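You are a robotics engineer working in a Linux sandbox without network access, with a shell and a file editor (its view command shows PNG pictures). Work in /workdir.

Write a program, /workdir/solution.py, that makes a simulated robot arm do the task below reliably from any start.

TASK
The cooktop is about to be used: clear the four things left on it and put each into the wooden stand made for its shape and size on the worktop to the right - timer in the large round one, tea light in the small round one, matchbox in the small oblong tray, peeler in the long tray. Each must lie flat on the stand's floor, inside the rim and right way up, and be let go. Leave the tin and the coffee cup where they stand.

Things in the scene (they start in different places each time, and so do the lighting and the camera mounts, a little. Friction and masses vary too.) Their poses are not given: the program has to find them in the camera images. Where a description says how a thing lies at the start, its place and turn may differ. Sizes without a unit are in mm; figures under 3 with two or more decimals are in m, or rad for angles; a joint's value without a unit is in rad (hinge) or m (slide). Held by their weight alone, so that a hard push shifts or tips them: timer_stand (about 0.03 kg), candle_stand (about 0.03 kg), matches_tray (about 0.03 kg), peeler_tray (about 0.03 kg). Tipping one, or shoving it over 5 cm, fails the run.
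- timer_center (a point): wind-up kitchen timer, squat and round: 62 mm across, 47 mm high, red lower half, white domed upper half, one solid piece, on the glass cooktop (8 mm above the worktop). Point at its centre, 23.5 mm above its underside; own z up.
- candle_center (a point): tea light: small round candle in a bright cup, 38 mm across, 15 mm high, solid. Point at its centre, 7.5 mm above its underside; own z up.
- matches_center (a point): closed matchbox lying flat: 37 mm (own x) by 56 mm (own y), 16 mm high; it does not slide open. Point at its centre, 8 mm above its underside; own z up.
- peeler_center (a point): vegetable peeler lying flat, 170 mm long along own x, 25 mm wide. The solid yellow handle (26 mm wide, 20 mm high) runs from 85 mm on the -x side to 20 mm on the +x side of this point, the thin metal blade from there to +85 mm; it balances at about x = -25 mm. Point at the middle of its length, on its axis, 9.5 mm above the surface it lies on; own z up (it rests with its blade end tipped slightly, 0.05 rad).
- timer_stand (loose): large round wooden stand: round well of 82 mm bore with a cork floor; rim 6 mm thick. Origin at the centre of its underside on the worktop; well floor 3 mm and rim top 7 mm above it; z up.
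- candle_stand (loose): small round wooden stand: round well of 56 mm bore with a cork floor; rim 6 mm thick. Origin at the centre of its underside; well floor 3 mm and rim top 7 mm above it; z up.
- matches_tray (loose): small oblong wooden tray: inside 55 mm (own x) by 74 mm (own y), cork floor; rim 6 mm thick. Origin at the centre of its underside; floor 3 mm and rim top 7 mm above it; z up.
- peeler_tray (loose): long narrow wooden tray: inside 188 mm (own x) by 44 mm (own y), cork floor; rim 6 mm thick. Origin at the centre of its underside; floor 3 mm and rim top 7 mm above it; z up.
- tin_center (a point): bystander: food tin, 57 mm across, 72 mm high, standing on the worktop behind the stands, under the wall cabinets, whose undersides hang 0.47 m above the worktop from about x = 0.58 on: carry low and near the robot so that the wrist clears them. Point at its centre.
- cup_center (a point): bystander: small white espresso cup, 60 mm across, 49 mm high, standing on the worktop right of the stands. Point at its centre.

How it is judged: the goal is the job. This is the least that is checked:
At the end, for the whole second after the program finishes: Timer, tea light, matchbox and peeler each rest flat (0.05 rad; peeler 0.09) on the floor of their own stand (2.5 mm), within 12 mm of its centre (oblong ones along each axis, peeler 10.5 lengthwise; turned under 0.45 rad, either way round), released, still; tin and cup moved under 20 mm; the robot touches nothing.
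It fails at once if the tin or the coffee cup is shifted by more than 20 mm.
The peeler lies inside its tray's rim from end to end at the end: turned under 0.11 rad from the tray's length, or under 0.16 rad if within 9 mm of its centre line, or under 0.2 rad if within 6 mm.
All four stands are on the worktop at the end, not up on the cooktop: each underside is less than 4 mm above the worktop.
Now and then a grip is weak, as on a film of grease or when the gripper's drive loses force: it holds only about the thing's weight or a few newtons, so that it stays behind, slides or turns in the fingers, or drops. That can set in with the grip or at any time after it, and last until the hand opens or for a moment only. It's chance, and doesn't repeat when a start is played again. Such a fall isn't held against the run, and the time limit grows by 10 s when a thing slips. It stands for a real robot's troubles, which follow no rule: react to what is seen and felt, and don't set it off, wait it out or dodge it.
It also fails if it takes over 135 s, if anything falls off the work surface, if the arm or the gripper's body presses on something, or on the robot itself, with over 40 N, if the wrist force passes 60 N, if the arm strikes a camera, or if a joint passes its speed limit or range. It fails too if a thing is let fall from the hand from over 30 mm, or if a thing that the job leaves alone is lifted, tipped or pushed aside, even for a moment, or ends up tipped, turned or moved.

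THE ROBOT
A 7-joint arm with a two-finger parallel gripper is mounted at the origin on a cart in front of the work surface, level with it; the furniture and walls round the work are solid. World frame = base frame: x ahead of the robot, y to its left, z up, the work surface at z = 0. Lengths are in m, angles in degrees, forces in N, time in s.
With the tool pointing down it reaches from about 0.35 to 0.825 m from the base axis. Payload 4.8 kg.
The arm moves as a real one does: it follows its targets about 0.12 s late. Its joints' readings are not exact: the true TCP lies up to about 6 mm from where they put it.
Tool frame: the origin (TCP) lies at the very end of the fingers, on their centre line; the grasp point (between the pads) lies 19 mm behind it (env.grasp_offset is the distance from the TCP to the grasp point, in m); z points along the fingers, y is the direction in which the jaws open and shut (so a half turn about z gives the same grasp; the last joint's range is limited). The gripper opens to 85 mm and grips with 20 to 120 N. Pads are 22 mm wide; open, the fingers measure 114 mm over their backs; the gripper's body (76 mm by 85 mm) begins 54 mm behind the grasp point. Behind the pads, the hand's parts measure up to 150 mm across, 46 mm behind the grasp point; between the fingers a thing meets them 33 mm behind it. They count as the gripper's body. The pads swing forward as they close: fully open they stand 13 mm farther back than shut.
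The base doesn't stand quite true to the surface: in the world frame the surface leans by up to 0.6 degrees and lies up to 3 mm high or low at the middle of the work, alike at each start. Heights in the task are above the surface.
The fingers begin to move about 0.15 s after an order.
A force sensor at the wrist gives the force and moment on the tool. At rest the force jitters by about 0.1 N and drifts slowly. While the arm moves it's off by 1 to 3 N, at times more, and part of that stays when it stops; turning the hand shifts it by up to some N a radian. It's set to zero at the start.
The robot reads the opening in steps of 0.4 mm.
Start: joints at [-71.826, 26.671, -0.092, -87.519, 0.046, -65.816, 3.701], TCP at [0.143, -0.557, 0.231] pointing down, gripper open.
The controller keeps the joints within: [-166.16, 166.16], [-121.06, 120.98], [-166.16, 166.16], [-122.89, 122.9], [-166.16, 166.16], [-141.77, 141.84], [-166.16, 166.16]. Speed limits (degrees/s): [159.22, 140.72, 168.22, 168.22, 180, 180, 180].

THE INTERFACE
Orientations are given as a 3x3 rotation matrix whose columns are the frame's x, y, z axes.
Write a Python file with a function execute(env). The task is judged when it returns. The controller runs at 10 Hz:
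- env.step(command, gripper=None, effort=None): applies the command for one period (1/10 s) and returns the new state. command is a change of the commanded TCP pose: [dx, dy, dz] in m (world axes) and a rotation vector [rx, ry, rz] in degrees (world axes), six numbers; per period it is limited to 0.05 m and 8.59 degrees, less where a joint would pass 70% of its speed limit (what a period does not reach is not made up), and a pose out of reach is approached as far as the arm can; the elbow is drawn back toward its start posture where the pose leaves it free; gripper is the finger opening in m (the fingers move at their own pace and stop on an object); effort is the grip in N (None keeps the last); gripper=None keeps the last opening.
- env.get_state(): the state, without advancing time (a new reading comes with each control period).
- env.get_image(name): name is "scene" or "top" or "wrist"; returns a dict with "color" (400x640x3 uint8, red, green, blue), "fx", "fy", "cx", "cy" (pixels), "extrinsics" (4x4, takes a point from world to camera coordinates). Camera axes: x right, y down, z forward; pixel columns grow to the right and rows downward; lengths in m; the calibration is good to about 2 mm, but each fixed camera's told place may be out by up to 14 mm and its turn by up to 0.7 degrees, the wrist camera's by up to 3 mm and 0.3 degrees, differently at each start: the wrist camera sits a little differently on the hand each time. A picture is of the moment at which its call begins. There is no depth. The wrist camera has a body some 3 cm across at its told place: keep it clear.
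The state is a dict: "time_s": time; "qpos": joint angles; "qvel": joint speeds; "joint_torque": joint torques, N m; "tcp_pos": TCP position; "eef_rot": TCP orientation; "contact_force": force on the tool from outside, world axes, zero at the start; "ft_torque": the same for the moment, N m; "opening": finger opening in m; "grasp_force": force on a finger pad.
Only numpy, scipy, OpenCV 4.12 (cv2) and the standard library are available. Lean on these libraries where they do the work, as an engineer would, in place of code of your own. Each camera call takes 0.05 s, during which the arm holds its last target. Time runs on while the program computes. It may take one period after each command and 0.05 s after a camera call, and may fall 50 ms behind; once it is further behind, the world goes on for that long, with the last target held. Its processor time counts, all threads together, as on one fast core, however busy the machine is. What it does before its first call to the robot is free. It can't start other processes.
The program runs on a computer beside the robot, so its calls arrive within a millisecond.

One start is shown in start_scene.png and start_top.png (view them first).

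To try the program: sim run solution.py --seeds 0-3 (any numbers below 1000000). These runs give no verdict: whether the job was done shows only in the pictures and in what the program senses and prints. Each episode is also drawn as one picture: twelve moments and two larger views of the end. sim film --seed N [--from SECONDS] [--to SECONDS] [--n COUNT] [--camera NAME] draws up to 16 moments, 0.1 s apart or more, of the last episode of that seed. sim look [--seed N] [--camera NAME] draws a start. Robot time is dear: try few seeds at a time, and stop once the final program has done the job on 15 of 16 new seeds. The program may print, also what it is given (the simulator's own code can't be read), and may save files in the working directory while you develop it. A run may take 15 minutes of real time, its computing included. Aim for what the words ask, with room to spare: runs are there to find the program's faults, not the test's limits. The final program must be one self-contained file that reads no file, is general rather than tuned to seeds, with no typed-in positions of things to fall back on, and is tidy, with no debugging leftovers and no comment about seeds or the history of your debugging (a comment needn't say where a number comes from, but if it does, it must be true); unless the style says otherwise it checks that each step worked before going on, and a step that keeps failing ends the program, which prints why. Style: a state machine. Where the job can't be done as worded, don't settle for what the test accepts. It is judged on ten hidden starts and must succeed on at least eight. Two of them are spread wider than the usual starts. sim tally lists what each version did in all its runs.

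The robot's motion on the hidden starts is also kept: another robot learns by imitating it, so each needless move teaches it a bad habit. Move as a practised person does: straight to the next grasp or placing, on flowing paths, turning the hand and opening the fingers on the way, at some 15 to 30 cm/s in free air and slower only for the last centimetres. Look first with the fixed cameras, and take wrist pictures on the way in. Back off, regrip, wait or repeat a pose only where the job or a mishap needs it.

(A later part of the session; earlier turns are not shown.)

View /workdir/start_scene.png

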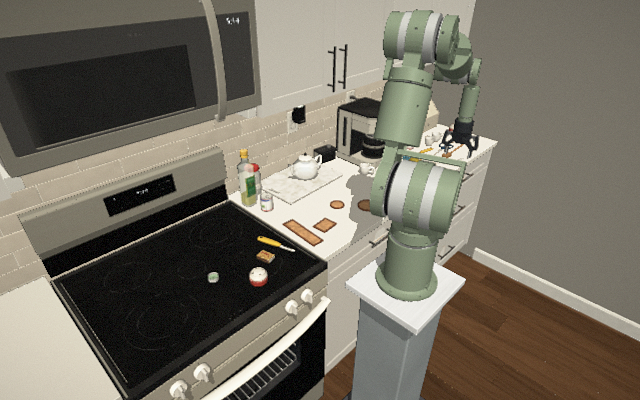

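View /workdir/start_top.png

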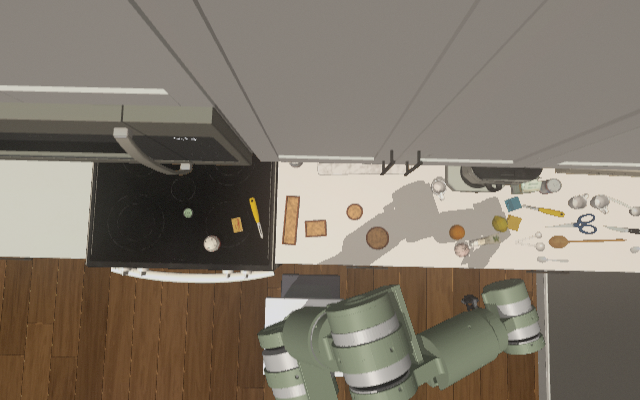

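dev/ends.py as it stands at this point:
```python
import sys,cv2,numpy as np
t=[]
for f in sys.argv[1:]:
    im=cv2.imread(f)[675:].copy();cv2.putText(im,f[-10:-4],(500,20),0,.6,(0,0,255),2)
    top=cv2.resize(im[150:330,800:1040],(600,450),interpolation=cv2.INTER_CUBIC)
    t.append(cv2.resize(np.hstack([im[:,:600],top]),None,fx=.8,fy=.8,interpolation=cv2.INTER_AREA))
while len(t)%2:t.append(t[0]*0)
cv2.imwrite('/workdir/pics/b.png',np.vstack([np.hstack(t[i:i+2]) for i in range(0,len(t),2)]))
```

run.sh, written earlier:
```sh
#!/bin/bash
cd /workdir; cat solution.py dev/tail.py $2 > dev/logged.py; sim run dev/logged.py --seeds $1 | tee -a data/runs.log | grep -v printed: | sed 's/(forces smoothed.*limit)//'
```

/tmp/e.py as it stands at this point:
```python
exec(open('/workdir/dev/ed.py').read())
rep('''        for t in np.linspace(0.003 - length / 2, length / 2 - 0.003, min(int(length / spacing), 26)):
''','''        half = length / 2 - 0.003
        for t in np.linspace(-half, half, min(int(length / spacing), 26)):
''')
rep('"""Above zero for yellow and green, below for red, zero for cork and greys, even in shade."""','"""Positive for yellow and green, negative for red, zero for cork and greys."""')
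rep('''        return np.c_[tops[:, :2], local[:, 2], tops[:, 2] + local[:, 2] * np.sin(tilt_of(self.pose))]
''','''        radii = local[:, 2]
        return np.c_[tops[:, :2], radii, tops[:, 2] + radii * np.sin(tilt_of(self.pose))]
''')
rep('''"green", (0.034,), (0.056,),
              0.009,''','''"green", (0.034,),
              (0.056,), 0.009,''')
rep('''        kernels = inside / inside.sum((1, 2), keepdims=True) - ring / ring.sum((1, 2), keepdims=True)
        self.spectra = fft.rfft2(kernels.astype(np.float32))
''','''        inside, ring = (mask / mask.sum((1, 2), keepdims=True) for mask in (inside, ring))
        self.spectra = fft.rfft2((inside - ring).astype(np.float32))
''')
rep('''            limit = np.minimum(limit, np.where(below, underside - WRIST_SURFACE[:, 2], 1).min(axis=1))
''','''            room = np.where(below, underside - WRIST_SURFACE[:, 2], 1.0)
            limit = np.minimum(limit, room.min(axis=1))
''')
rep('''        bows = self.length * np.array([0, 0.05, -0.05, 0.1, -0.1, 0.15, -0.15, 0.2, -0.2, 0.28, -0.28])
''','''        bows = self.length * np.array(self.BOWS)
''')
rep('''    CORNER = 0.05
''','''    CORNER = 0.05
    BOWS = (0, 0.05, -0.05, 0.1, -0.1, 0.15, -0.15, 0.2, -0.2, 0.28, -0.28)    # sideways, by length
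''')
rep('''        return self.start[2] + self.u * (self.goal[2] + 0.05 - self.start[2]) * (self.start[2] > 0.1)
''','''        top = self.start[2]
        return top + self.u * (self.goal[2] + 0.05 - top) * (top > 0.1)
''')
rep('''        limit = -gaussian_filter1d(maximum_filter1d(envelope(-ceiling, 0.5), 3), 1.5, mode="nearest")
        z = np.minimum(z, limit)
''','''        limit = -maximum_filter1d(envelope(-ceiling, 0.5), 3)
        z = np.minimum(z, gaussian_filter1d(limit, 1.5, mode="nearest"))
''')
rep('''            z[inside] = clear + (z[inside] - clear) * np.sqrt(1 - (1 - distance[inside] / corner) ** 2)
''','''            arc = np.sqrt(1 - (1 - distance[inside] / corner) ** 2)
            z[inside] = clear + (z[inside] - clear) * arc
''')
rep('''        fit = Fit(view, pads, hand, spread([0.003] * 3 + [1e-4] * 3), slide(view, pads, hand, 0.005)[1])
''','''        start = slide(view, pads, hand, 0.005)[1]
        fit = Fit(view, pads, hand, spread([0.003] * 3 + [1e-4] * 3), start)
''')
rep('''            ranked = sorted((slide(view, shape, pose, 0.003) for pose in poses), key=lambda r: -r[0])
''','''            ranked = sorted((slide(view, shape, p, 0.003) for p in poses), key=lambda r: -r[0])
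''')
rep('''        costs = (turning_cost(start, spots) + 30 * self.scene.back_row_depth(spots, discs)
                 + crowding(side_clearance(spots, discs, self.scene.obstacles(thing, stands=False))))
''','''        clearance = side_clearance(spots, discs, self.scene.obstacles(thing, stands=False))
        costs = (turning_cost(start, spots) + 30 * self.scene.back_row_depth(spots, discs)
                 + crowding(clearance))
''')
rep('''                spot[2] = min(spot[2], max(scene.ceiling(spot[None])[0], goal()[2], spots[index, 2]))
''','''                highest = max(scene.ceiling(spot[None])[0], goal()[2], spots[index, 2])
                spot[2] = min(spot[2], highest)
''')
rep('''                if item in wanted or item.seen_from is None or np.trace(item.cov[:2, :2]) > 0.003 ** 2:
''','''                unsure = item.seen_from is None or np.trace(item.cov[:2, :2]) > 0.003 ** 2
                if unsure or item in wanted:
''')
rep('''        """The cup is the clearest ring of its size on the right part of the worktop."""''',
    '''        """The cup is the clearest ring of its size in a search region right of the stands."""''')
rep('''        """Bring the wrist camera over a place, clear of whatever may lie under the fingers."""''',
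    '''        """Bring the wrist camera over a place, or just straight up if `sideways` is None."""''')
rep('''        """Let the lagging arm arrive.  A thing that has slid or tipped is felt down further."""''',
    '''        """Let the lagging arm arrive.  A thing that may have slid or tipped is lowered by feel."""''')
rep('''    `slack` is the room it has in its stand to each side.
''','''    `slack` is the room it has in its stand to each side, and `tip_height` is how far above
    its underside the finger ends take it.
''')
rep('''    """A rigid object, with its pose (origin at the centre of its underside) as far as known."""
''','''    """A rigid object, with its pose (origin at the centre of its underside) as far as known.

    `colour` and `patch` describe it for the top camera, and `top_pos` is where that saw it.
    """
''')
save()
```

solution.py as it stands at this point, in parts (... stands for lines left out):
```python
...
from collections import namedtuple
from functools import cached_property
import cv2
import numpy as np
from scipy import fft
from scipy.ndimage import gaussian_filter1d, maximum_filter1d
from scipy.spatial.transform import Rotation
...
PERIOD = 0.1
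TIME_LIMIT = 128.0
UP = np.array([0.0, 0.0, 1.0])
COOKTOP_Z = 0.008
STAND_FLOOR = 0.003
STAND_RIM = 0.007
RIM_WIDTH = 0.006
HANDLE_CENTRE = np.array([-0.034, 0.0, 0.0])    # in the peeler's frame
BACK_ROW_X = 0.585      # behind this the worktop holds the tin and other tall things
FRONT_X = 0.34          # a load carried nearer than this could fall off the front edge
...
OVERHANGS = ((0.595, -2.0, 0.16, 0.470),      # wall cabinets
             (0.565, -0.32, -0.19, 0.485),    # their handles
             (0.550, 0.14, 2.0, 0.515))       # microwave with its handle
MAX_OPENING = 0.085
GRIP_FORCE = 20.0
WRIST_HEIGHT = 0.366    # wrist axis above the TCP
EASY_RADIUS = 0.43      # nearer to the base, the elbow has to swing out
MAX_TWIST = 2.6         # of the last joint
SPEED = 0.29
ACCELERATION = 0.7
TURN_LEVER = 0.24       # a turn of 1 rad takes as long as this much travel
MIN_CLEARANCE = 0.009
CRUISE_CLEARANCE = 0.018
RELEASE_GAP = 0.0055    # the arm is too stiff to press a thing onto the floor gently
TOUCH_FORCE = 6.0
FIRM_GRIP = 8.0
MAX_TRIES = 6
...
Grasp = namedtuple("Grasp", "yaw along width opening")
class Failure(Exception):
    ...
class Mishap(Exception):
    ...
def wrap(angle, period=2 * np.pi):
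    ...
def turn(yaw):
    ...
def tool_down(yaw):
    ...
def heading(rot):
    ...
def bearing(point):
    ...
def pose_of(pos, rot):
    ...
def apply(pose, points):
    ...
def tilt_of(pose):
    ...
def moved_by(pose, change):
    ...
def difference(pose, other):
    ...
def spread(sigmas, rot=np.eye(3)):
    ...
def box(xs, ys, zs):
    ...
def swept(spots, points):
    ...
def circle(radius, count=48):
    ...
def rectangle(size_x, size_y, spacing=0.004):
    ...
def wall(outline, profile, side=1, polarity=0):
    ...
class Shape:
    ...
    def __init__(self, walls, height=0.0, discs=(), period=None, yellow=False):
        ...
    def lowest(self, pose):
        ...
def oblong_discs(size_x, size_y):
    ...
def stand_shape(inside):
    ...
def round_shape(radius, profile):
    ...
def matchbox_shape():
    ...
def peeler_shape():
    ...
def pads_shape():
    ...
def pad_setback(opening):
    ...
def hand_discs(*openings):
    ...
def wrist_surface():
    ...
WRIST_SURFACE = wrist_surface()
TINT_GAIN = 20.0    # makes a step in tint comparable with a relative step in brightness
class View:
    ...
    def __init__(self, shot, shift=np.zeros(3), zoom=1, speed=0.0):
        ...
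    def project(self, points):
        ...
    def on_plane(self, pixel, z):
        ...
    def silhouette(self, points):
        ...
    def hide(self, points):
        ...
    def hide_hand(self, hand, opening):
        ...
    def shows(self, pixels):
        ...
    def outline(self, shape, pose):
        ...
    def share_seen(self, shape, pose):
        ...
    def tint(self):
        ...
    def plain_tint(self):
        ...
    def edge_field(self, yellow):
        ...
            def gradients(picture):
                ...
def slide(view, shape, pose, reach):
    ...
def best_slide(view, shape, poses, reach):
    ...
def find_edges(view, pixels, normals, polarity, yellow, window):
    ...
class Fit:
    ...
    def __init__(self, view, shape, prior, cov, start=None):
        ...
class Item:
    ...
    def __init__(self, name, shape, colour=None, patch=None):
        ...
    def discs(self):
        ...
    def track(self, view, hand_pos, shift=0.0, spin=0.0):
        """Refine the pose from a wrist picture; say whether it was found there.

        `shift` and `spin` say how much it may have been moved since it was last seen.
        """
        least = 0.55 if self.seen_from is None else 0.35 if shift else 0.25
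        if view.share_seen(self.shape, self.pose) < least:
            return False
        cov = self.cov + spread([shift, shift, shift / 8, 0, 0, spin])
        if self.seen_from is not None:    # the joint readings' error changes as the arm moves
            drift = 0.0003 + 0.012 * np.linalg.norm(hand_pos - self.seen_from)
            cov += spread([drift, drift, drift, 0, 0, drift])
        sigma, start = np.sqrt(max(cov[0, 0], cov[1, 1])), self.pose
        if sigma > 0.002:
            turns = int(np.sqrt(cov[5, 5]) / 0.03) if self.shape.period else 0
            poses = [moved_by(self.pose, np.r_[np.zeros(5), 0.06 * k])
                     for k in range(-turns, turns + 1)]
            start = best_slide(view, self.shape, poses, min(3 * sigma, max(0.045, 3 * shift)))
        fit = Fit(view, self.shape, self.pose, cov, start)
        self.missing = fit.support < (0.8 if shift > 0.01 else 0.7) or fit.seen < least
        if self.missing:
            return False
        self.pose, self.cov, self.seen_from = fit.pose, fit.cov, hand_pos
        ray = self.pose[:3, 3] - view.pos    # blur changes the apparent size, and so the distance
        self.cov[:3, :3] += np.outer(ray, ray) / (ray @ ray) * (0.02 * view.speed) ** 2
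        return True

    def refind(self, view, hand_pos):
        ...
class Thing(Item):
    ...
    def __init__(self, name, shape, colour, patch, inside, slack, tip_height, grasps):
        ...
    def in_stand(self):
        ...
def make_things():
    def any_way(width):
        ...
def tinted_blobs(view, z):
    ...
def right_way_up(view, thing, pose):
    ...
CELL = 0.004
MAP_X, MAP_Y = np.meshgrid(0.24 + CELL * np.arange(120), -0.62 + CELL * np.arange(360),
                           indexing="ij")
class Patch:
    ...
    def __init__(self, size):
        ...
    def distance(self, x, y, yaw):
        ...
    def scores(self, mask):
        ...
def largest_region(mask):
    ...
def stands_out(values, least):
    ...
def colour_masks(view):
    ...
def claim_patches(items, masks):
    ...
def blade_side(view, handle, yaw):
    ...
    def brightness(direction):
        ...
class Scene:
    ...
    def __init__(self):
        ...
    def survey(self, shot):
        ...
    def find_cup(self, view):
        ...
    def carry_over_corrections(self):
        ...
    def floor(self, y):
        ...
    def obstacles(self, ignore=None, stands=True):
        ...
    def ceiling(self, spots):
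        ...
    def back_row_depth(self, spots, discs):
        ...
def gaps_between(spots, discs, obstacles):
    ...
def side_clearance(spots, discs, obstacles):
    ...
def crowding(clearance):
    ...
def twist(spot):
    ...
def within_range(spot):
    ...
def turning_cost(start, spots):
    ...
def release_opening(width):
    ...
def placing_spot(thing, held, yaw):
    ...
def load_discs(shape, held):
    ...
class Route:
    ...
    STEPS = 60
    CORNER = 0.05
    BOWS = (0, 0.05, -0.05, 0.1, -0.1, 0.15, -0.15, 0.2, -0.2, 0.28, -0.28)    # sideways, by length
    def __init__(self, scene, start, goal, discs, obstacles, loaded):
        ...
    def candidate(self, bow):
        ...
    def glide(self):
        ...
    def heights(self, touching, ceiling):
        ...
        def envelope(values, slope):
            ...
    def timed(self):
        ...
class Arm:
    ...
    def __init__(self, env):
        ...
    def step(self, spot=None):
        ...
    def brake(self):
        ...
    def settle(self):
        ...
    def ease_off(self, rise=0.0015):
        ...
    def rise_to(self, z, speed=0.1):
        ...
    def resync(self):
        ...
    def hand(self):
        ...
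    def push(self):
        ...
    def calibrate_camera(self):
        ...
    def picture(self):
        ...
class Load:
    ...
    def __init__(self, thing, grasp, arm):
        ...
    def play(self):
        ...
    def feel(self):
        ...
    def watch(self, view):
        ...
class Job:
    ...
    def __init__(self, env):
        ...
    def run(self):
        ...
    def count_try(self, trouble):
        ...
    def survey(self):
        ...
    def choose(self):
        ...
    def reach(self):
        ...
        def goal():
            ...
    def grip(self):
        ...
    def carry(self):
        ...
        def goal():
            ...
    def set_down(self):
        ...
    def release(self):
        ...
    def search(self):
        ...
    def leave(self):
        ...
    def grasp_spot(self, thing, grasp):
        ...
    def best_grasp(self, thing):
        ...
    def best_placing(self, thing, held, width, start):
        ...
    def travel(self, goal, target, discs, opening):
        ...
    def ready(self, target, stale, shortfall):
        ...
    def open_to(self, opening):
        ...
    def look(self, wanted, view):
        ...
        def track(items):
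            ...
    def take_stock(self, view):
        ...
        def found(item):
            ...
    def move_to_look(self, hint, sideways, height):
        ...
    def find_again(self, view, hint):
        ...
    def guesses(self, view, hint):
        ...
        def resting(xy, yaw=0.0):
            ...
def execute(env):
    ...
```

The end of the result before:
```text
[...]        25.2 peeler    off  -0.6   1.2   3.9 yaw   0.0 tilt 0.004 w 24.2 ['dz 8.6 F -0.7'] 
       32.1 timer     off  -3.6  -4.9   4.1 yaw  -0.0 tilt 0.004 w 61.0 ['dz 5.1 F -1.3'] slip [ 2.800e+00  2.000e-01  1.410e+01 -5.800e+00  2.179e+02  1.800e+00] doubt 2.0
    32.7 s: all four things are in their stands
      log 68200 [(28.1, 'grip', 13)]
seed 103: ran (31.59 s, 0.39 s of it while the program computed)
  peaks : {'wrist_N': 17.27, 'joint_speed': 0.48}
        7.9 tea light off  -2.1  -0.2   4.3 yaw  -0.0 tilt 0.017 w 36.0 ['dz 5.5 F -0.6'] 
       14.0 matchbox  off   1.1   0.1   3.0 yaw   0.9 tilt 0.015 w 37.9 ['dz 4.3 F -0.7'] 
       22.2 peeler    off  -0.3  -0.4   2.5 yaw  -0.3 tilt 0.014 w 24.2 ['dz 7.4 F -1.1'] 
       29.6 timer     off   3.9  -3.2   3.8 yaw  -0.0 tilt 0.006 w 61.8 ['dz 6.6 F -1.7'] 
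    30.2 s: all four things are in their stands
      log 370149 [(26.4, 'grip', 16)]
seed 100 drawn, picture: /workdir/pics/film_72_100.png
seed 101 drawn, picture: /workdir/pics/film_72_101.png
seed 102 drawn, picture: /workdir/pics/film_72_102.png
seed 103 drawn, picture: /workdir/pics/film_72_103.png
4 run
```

```bash
cd /workdir && python3 dev/show.py 725986 6.9 8.6 sfi | cut -c1-150; python3 dev/show.py 370149 28.5 29.7 sf | cut -c1-150;  python3 dev/ends.py pics/film_72_10[0-3].png
```

View /workdir/pics/a.png

```text
 6.91 carry    [481.9  22.4  21.5] yaw -63 err [5.2 6.5 4.3] F [-0.7 -0.4  0.1] op 37.9/0 gf 20.5
 7.01 carry    [479.   18.2  17.5] yaw -63 err [5.3 5.4 6.5] F [-0.9  0.8 -0.3] op 37.9/0 gf 20.5
        7.01 fit matchbox         [483.5  24.   19. ] d [ 0.1 -0.  -0.1 -0.2  0.3 -1.4] seen 0.53 sup 1.00 sig [0.2 0.1 0.2]
        7.01 fit matchbox stand   [478.   18.9  -3.5] d [-0.1  0.2  0.1  0.2  0.1  0.1] seen 0.51 sup 1.00 sig [0.3 0.2 0.7]
 7.16 carry    [478.9  18.4  12.6] yaw -63 err [2.  0.1 8.1] F [-1.4 -0.5  0. ] op 37.9/0 gf 20.5
 7.26 carry    [478.8  18.4  10.2] yaw -63 err [ 2.1 -0.2  6.7] F [-0.4  0.1 -0. ] op 37.9/0 gf 20.5
 7.36 set_down [478.8  18.4  10.2] yaw -63 err [ 0.3 -0.5  1.8] F [-1.6  0.1 -0.5] op 37.9/0 gf 20.5
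 7.46 release  [478.8  18.4  10.2] yaw -63 err [-1.4 -1.3 -1. ] F [-0.9  0.2 -1.2] op 37.9/54 gf 20.5
 7.56 release  [478.8  18.4  10.2] yaw -63 err [-1.7 -1.9 -1.2] F [-0.9  0.2  0. ] op 43.8/54 gf 0.0
 7.66 release  [478.8  18.4  10.2] yaw -63 err [-1.9 -2.4 -1.1] F [-0.8 -0.  -0.2] op 54.0/54 gf 0.0
        7.66 fit matchbox         [476.8  14.4   3.3] d [  0.7  -2.1   3.8 -23.9 -15.9  10.6] seen 1.00 sup 0.83 sig [0.3 0.3 0.6]
        7.66 fit matchbox stand   [477.9  19.2  -3.9] d [-0.1  0.3 -0.3 -0.4 -0.   0.2] seen 0.52 sup 1.00 sig [0.2 0.2 0.4]
 7.81 reach    [478.8  18.4  13.3] yaw -63 err [-2.  -2.  -4.1] F [-0.4  0.2 -0.1] op 54.0/54 gf 0.0
 7.91 reach    [478.8  18.4  22.6] yaw -63 err [ -2.1  -1.5 -11.3] F [ 0.1  0.1 -0.3] op 54.0/54 gf 0.0
 8.01 reach    [478.3  21.9  36. ] yaw -63 err [ -5.   -4.6 -17.4] F [-1.   0.4 -0.3] op 54.0/47 gf 0.0
 8.11 reach    [476.   35.   46.9] yaw -63 err [ -2.5 -13.9 -14.8] F [-0.8 -0.3 -0.1] op 48.1/47 gf 0.0
 8.21 reach    [472.2  57.1  53.5] yaw -64 err [  4.2 -23.4  -6. ] F [-0.7 -1.2  1.4] op 46.9/47 gf 0.0
 8.36 reach    [467.7  83.9  54.1] yaw -66 err [  7.8 -23.3   5.6] F [ 2.3 -0.7  0.2] op 46.9/47 gf 0.0
 8.46 reach    [463.1 110.8  54.1] yaw -67 err [  8.1 -28.8   6.7] F [ 0.2 -0.7 -0.9] op 46.9/47 gf 0.0
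 8.56 reach    [458.5 137.6  54.1] yaw -69 err [  8.1 -29.1   7.4] F [-0.6 -0.4 -0.1] op 46.9/47 gf 0.0
28.54 carry    [ 515.5 -251.5   26.3] yaw -30 err [-4.2 22.8  3.7] F [ 1.   0.7 -1.1] op 61.8/0 gf 22.0
28.64 carry    [ 517.7 -271.3   25.6] yaw -30 err [-4.5 23.5  3.6] F [ 0.7  0.5 -1.9] op 61.8/0 gf 22.0
        28.64 fit timer            [ 513.7 -248.    23.5] d [-0.1  0.1 -0.1 -1.1  0.3 -0. ] seen 0.58 sup 0.86 sig [0.2 0.1 0.2]
        28.64 fit timer stand      [ 520.6 -299.2   -4.4] d [-0.2  0.5 -0.4 -0.   0.2 -0. ] seen 0.71 sup 1.00 sig [0.2 0.2 0.5]
28.79 carry    [ 518.9 -284.9   23.5] yaw -30 err [-1.1 11.3  6.2] F [-0.   0.6 -0. ] op 61.8/0 gf 22.1
28.89 carry    [ 519.7 -294.4   20.9] yaw -30 err [-0.5 10.6  6.8] F [ 0.1 -0.1 -1.2] op 61.8/0 gf 22.1
        28.89 fit timer            [ 519.7 -283.9   22.1] d [ 0.   0.2 -0.1 -1.3  0.4 -0. ] seen 0.58 sup 0.71 sig [0.2 0.1 0.2]
        28.89 fit timer            [ 519.3 -283.8   22.6] d [-0.5  0.3  0.4 27.8 49.5  0.3] seen 0.54 sup 0.69 sig [0.5 0.3 0.9]
        28.89 fit timer            [ 519.3 -283.8   22.6] d [-0.5  0.3  0.4 27.8 49.5  0.3] seen 0.54 sup 0.69 sig [0.5 0.3 0.9]
        28.89 fit timer            [ 522.7 -287.1   18.1] d [-2.3  1.9 -2.2 46.1 95.8 -7. ] seen 0.67 sup 0.59 sig [0.6 0.4 0.7]
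        28.89 fit timer            [ 521.4 -285.6   20.1] d [-0.2  0.6  1.1 29.  56.1 -1.7] seen 0.65 sup 0.71 sig [0.6 0.4 0.6]
        28.89 fit timer stand      [ 520.5 -299.    -4.8] d [-0.2  0.2 -0.4 -0.  -0.   0. ] seen 0.57 sup 1.00 sig [0.2 0.2 0.6]
29.04 carry    [ 520.  -298.7   16.2] yaw -30 err [0.5 4.  6. ] F [ 0.3  0.2 -1.2] op 61.8/0 gf 22.1
29.14 carry    [ 519.9 -298.7   11.6] yaw -30 err [-1.3  1.6  5.8] F [ 0.2 -0.2 -1. ] op 61.8/0 gf 22.1
29.24 carry    [ 519.9 -298.7    9.3] yaw -30 err [-1.2  0.9  3.5] F [-0.6 -0.1 -0.6] op 61.8/0 gf 22.1
29.34 set_down [ 519.9 -298.7    9.3] yaw -30 err [0.6 0.4 1.1] F [-0.6  0.6 -1.7] op 61.8/0 gf 22.1
29.44 release  [ 519.9 -298.7    9.3] yaw -30 err [ 1.8 -0.4  0.7] F [-0.3  0.8 -1. ] op 61.8/78 gf 22.1
29.54 release  [ 519.9 -298.7    9.3] yaw -30 err [ 2.5 -1.1  0.3] F [-0.4  1.   0.2] op 67.3/78 gf 0.0
29.64 release  [ 519.9 -298.7    9.3] yaw -30 err [ 1.7 -1.  -0.6] F [-0.2  0.3 -0.4] op 77.8/78 gf 0.0
        29.64 fit timer            [ 524.4 -302.    -1. ] d [ 2.3 -2.   0.8  4.3 -2.6 -0. ] seen 1.00 sup 0.85 sig [0.3 0.3 0.3]
        29.64 fit timer stand      [ 520.5 -298.7   -4.8] d [ 0.   0.2 -0.  -0.1  0.1 -0. ] seen 0.54 sup 1.00 sig [0.2 0.1 0.5]
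```

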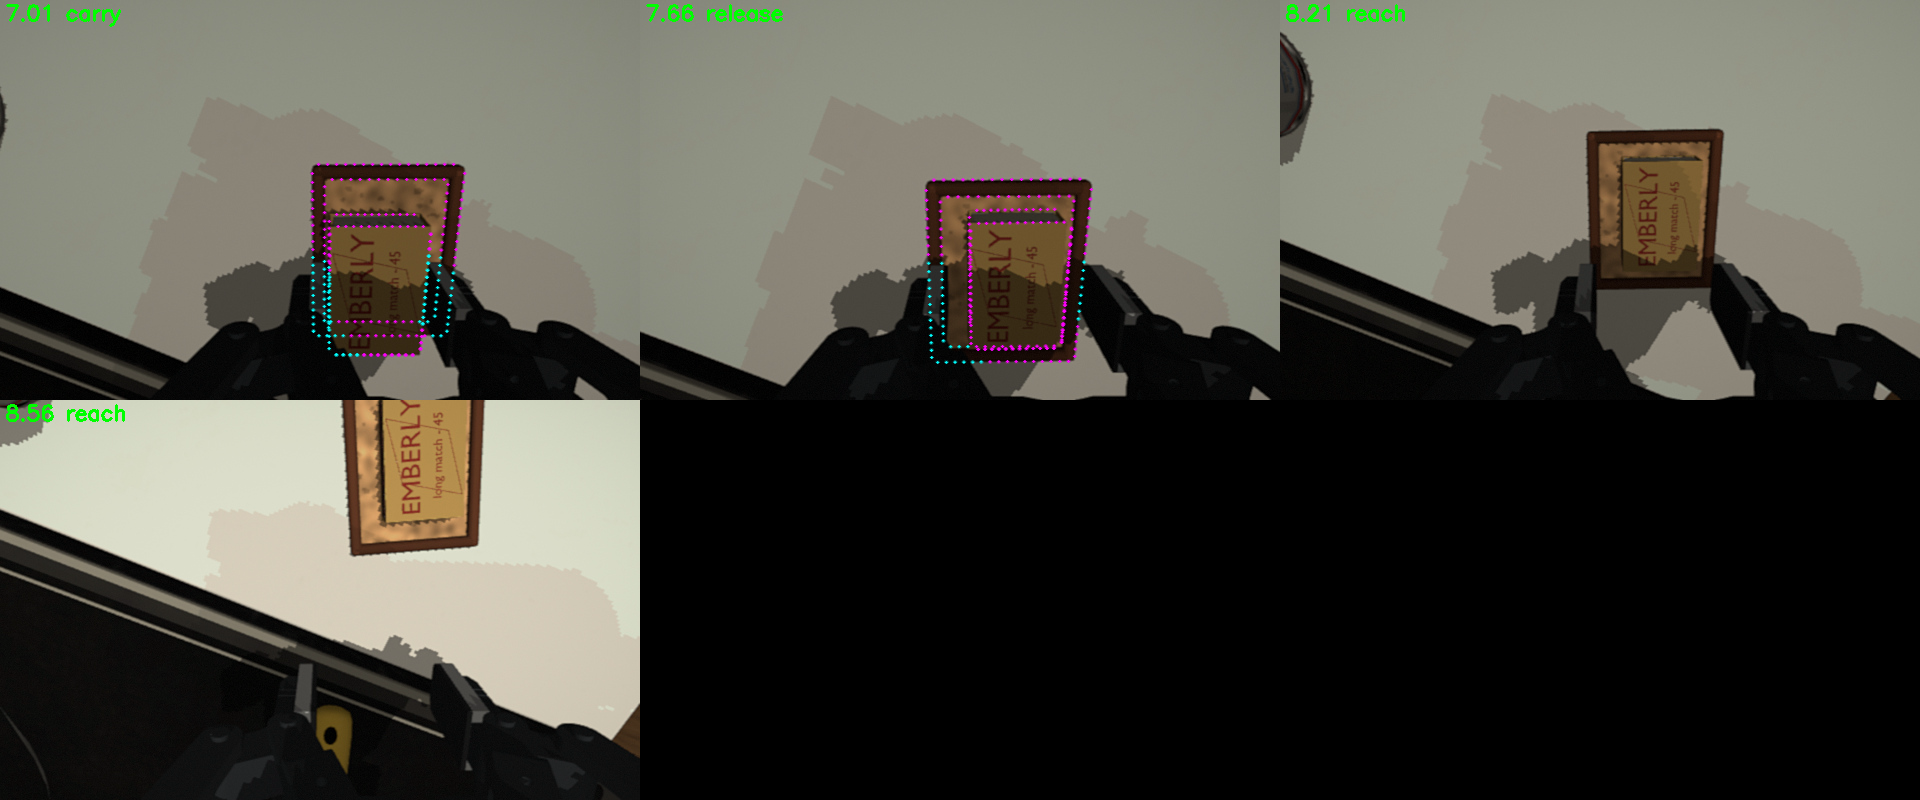

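```bash
cd /workdir && md5sum solution.py && sim run solution.py --seeds 200-203 | tee data/final.log | cut -c1-220; sim film --seed 200 --from 25 --to 27 --n 2 --camera top
```

```text
7c25a3a56d78545c563a9c040c0d4044  solution.py
seed 200: ran (32.05 s)
  peaks (forces smoothed over 0.04 s; joint_speed as a share of its limit): {'wrist_N': 14.64, 'joint_speed': 0.25}
  printed:
    21.3 s, peeler: its stand is not around it
    30.8 s: all four things are in their stands
seed 201: ran (35.0 s, 0.55 s of it while the program computed)
  peaks (forces smoothed over 0.04 s; joint_speed as a share of its limit): {'wrist_N': 15.66, 'joint_speed': 0.26}
  printed:
    33.7 s: all four things are in their stands
seed 202: ran (30.23 s, 0.08 s of it while the program computed)
  peaks (forces smoothed over 0.04 s; joint_speed as a share of its limit): {'wrist_N': 17.07, 'joint_speed': 0.25}
  printed:
    28.9 s: all four things are in their stands
seed 203: ran (32.33 s, 0.43 s of it while the program computed)
  peaks (forces smoothed over 0.04 s; joint_speed as a share of its limit): {'wrist_N': 11.98, 'joint_speed': 0.29}
  printed:
    31.0 s: all four things are in their stands
seed 200 drawn, picture: /workdir/pics/film_76_200.png
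seed 201 drawn, picture: /workdir/pics/film_76_201.png
seed 202 drawn, picture: /workdir/pics/film_76_202.png
seed 203 drawn, picture: /workdir/pics/film_76_203.png
4 run
picture: /workdir/pics/part_1_200.png
```

```bash
cd /workdir && dev/run.sh 200 | cut -c1-200 | tee /tmp/o; id=$(grep -o "log [0-9]*" /tmp/o | cut -d' ' -f2); python3 dev/show.py $id 19.5 22.8 fi | grep -E "stand|^ +2[12]" | cut -c1-150
```

View /workdir/pics/a.png

```text
seed 200: ran (32.08 s, 0.08 s of it while the program computed)
  peaks : {'wrist_N': 14.96, 'joint_speed': 0.25}
        6.4 tea light off  -1.2  -3.5   4.7 yaw  -0.0 tilt 0.011 w 35.6 ['dz 7.3 F -0.6'] 
       12.5 matchbox  off   0.6   4.4   2.9 yaw  -1.2 tilt 0.018 w 37.9 ['dz 6.5 F -0.3'] 
    21.4 s, peeler: its stand is not around it
       30.1 timer     off  -0.7  -0.6   3.8 yaw  -0.0 tilt 0.008 w 61.0 ['dz 12.5 F -0.9', 'dz 6.7 F -2.0'] 
    30.7 s: all four things are in their stands
      log 828418 []
seed 200 drawn, picture: /workdir/pics/film_77_200.png
1 run
        21.38 fit peeler           [ 488.3 -322.1   -0.9] d [ -1.5   0.1   0.6   0.2  -3.2 -28.7] seen 0.66 sup 0.98 sig [0.3 0.3 0.7]
        22.33 fit peeler           [ 487.8 -322.    -1. ] d [ -0.    0.1   1.2   6.3  18.  -12.1] seen 0.83 sup 0.97 sig [0.4 0.4 0.7]
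        22.33 fit peeler           [ 487.8 -322.    -1. ] d [ -0.    0.1   1.2   5.6  18.3 -12.1] seen 0.83 sup 0.97 sig [0.4 0.4 0.7]
        22.38 fit matchbox         [ 501.6 -205.    -0.7] d [-1.6  1.9  1.2  9.6 -0.7  1.5] seen 1.00 sup 0.98 sig [0.3 0.4 0.6]
        22.38 fit peeler stand     [ 491.1 -320.1   -5. ] d [ 1.2  2.5 -0.6 -0.  -0.2 28.1] seen 0.62 sup 0.99 sig [0.2 0.2 1.1]
        22.38 fit matchbox stand   [ 504.2 -202.6   -4.6] d [-1.3  0.5  0.2 -0.3  0.8 -0.7] seen 0.88 sup 0.82 sig [0.3 0.3 0.5]
```

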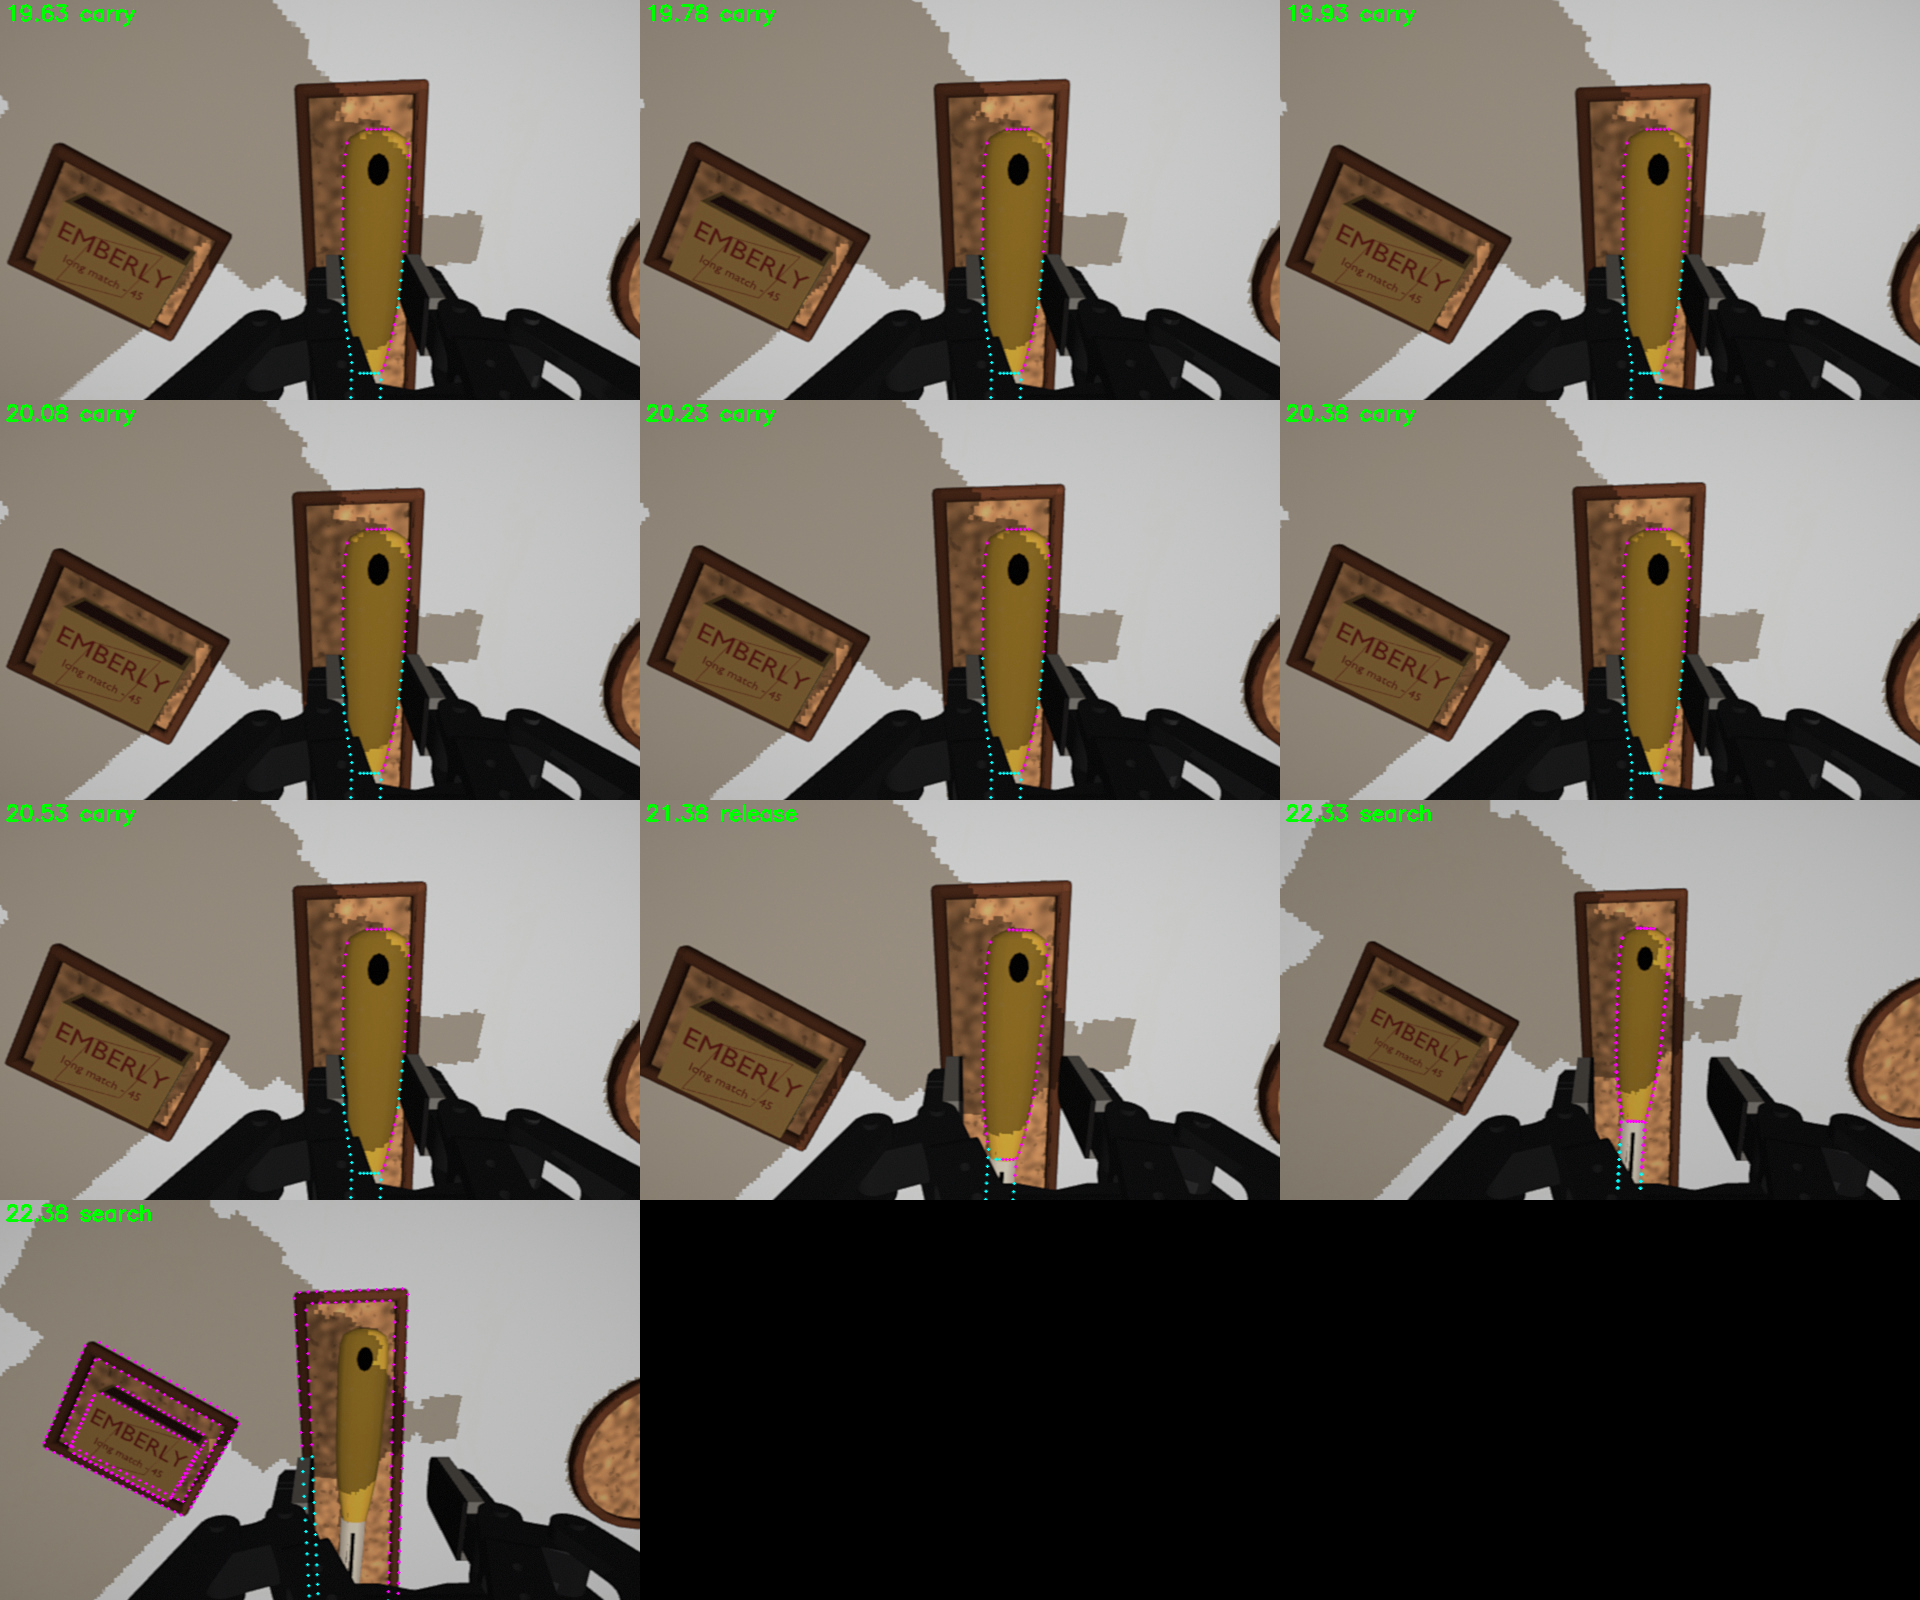

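```bash
cd /workdir && cat > /tmp/e.py <<'EOF'
exec(open('/workdir/dev/ed.py').read())
rep('''        least = 0.55 if self.seen_from is None else 0.35 if shift else 0.25
''','''        first = self.seen_from is None
        least = self.FIRST_SHARE if first else 0.35 if shift else 0.25
''')
rep('''        if self.seen_from is not None:    # the joint''','''        if not first:    # the joint''')
rep('''        self.missing = fit.support < (0.8 if shift > 0.01 else 0.7) or fit.seen < least
''','''        risky = shift > 0.01 or (first and fit.seen < 0.55)
        self.missing = fit.support < (0.82 if risky else 0.7) or fit.seen < least
''')
rep('''is where that saw it.
    """
''','''is where that saw it.
    """

    FIRST_SHARE = 0.35    # of the outline that must be in view for a first sighting
''')
rep('''the finger ends take it.
    """
''','''the finger ends take it.
    """

    FIRST_SHARE = 0.55
''')
save()
t=open('/workdir/dev/tail.py').read()
t=t.replace("        k=int(abs","        print('  waits',[(round(a['time_s'],1),a['phase']) for a,b in zip(_LOG['steps'][1:],_LOG['steps']) if a['phase']==b['phase'] in('carry','reach') and np.linalg.norm(a['cmd'][:3])<0.0012 and abs(a['cmd'][5])<1])\n        k=int(abs")
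open('/workdir/dev/tail.py','w').write(t)
EOF
python3 /tmp/e.py; dev/run.sh 200-201 | cut -c1-300; dev/run.sh 104-107 | cut -c1-300
```

```text
seed 200: ran (30.3 s)
  peaks : {'wrist_N': 7.65, 'joint_speed': 0.25}
        6.3 tea light off  -0.6  -3.2   4.5 yaw  -0.0 tilt 0.005 w 35.6 ['dz 7.3 F 0.1'] 
       12.4 matchbox  off   0.5   4.6   2.9 yaw  -1.0 tilt 0.017 w 37.9 ['dz 6.6 F -0.9'] 
       20.4 peeler    off  -1.7   0.2   3.3 yaw  -0.3 tilt 0.010 w 24.2 ['dz 6.0 F -1.1'] 
       28.4 timer     off  -0.5  -0.6   3.8 yaw  -0.0 tilt 0.009 w 61.0 ['dz 6.8 F -1.5'] 
    28.9 s: all four things are in their stands
      waits []
      log 828418 []
seed 201: ran (34.43 s, 0.07 s of it while the program computed)
  peaks : {'wrist_N': 15.66, 'joint_speed': 0.26}
        8.3 peeler    off  -0.9  -0.9   4.0 yaw  -0.0 tilt 0.009 w 24.2 ['dz 6.0 F -0.6'] 
       17.0 matchbox  off  -2.7   0.0   2.6 yaw  -0.4 tilt 0.024 w 37.9 ['dz 8.0 F 0.1'] 
       25.9 tea light off  -2.7  -0.3   4.2 yaw  -0.0 tilt 0.028 w 36.4 ['dz 5.9 F -0.3'] 
       32.3 timer     off  -0.5   2.5   3.3 yaw  -0.0 tilt 0.021 w 61.0 ['dz 5.9 F -0.9'] 
    33.0 s: all four things are in their stands
      waits []
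      log 640206 [(29.5, 'grip', 15)]
seed 200 drawn, picture: /workdir/pics/film_79_200.png
seed 201 drawn, picture: /workdir/pics/film_79_201.png
2 run
seed 104: ran (33.38 s, 0.18 s of it while the program computed)
  peaks : {'wrist_N': 15.92, 'joint_speed': 0.26}
        8.9 peeler    off   2.3   1.4   2.8 yaw  -0.6 tilt 0.017 w 24.2 ['dz 8.2 F -0.8'] 
       18.0 tea light off   0.9  -2.6   3.4 yaw  -0.0 tilt 0.008 w 36.0 ['dz 7.4 F -0.9'] 
       25.3 matchbox  off  -2.6  -0.5   4.0 yaw  -0.0 tilt 0.030 w 54.7 ['dz 6.8 F 0.2'] 
       31.2 timer     off   2.3  -3.6   4.0 yaw  -0.0 tilt 0.007 w 61.8 ['dz 6.5 F -2.2'] 
    32.0 s: all four things are in their stands
      waits []
      log 295546 [(28.2, 'grip', 14)]
seed 105: ran (20.4 s, 0.2 s of it while the program computed)
  peaks : {'wrist_N': 2.9, 'joint_speed': 0.33}
        9.2 tea light off   0.3  -3.7   3.6 yaw  -0.0 tilt 0.010 w 36.4 ['dz 7.8 F 0.1'] 
    13.8 s, matchbox: the wrist camera does not show it
    Stopped: the matchbox stand is not to be found
      waits [(12.9, 'reach'), (13.1, 'reach'), (13.2, 'reach'), (13.4, 'reach'), (13.6, 'reach'), (13.7, 'reach'), (13.8, 'reach')]
      log 73057 []
seed 106: ran (31.87 s, 0.17 s of it while the program computed)
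  peaks : {'wrist_N': 23.49, 'joint_speed': 0.28}
        8.4 peeler    off  -1.9   2.2   3.8 yaw   0.1 tilt 0.008 w 24.2 ['dz 6.5 F -0.7'] 
       16.7 tea light off   2.2  -2.3   6.5 yaw  -0.0 tilt 0.018 w 36.4 ['dz 7.0 F -0.3'] 
       24.5 matchbox  off  -2.7   4.7   2.6 yaw   0.0 tilt 0.015 w 37.5 ['dz 6.1 F -0.4'] 
       29.6 timer     off  -1.8  -0.1   3.7 yaw  -0.0 tilt 0.021 w 62.2 ['dz 6.4 F -0.5'] 
    30.5 s: all four things are in their stands
      waits []
      log 837586 [(27.4, 'grip', 24), (27.6, 'carry', 13)]
seed 107: ran (30.67 s, 0.17 s of it while the program computed)
  peaks : {'wrist_N': 12.64, 'joint_speed': 0.29}
        8.2 tea light off   2.6  -1.4   6.4 yaw  -0.0 tilt 0.011 w 36.4 ['dz 9.4 F 0.2'] slip [  0.7  -0.1  -2.   -2.3 -94.8  -0.4] doubt 2.0
       14.6 matchbox  off   1.4  -0.9   2.7 yaw   0.4 tilt 0.024 w 37.9 ['dz 6.7 F -0.5'] 
       20.3 peeler    off   0.5   3.1   3.6 yaw   0.3 tilt 0.003 w 24.2 ['dz 8.0 F -0.7'] 
       28.7 timer     off   1.8  -4.0   3.8 yaw  -0.0 tilt 0.016 w 61.0 ['dz 7.2 F -0.8'] 
    29.3 s: all four things are in their stands
      waits []
      log 449796 [(23.9, 'grip', 13)]
seed 104 drawn, picture: /workdir/pics/film_83_104.png
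seed 105 drawn, picture: /workdir/pics/film_83_105.png
seed 106 drawn, picture: /workdir/pics/film_83_106.png
seed 107 drawn, picture: /workdir/pics/film_83_107.png
4 run
```

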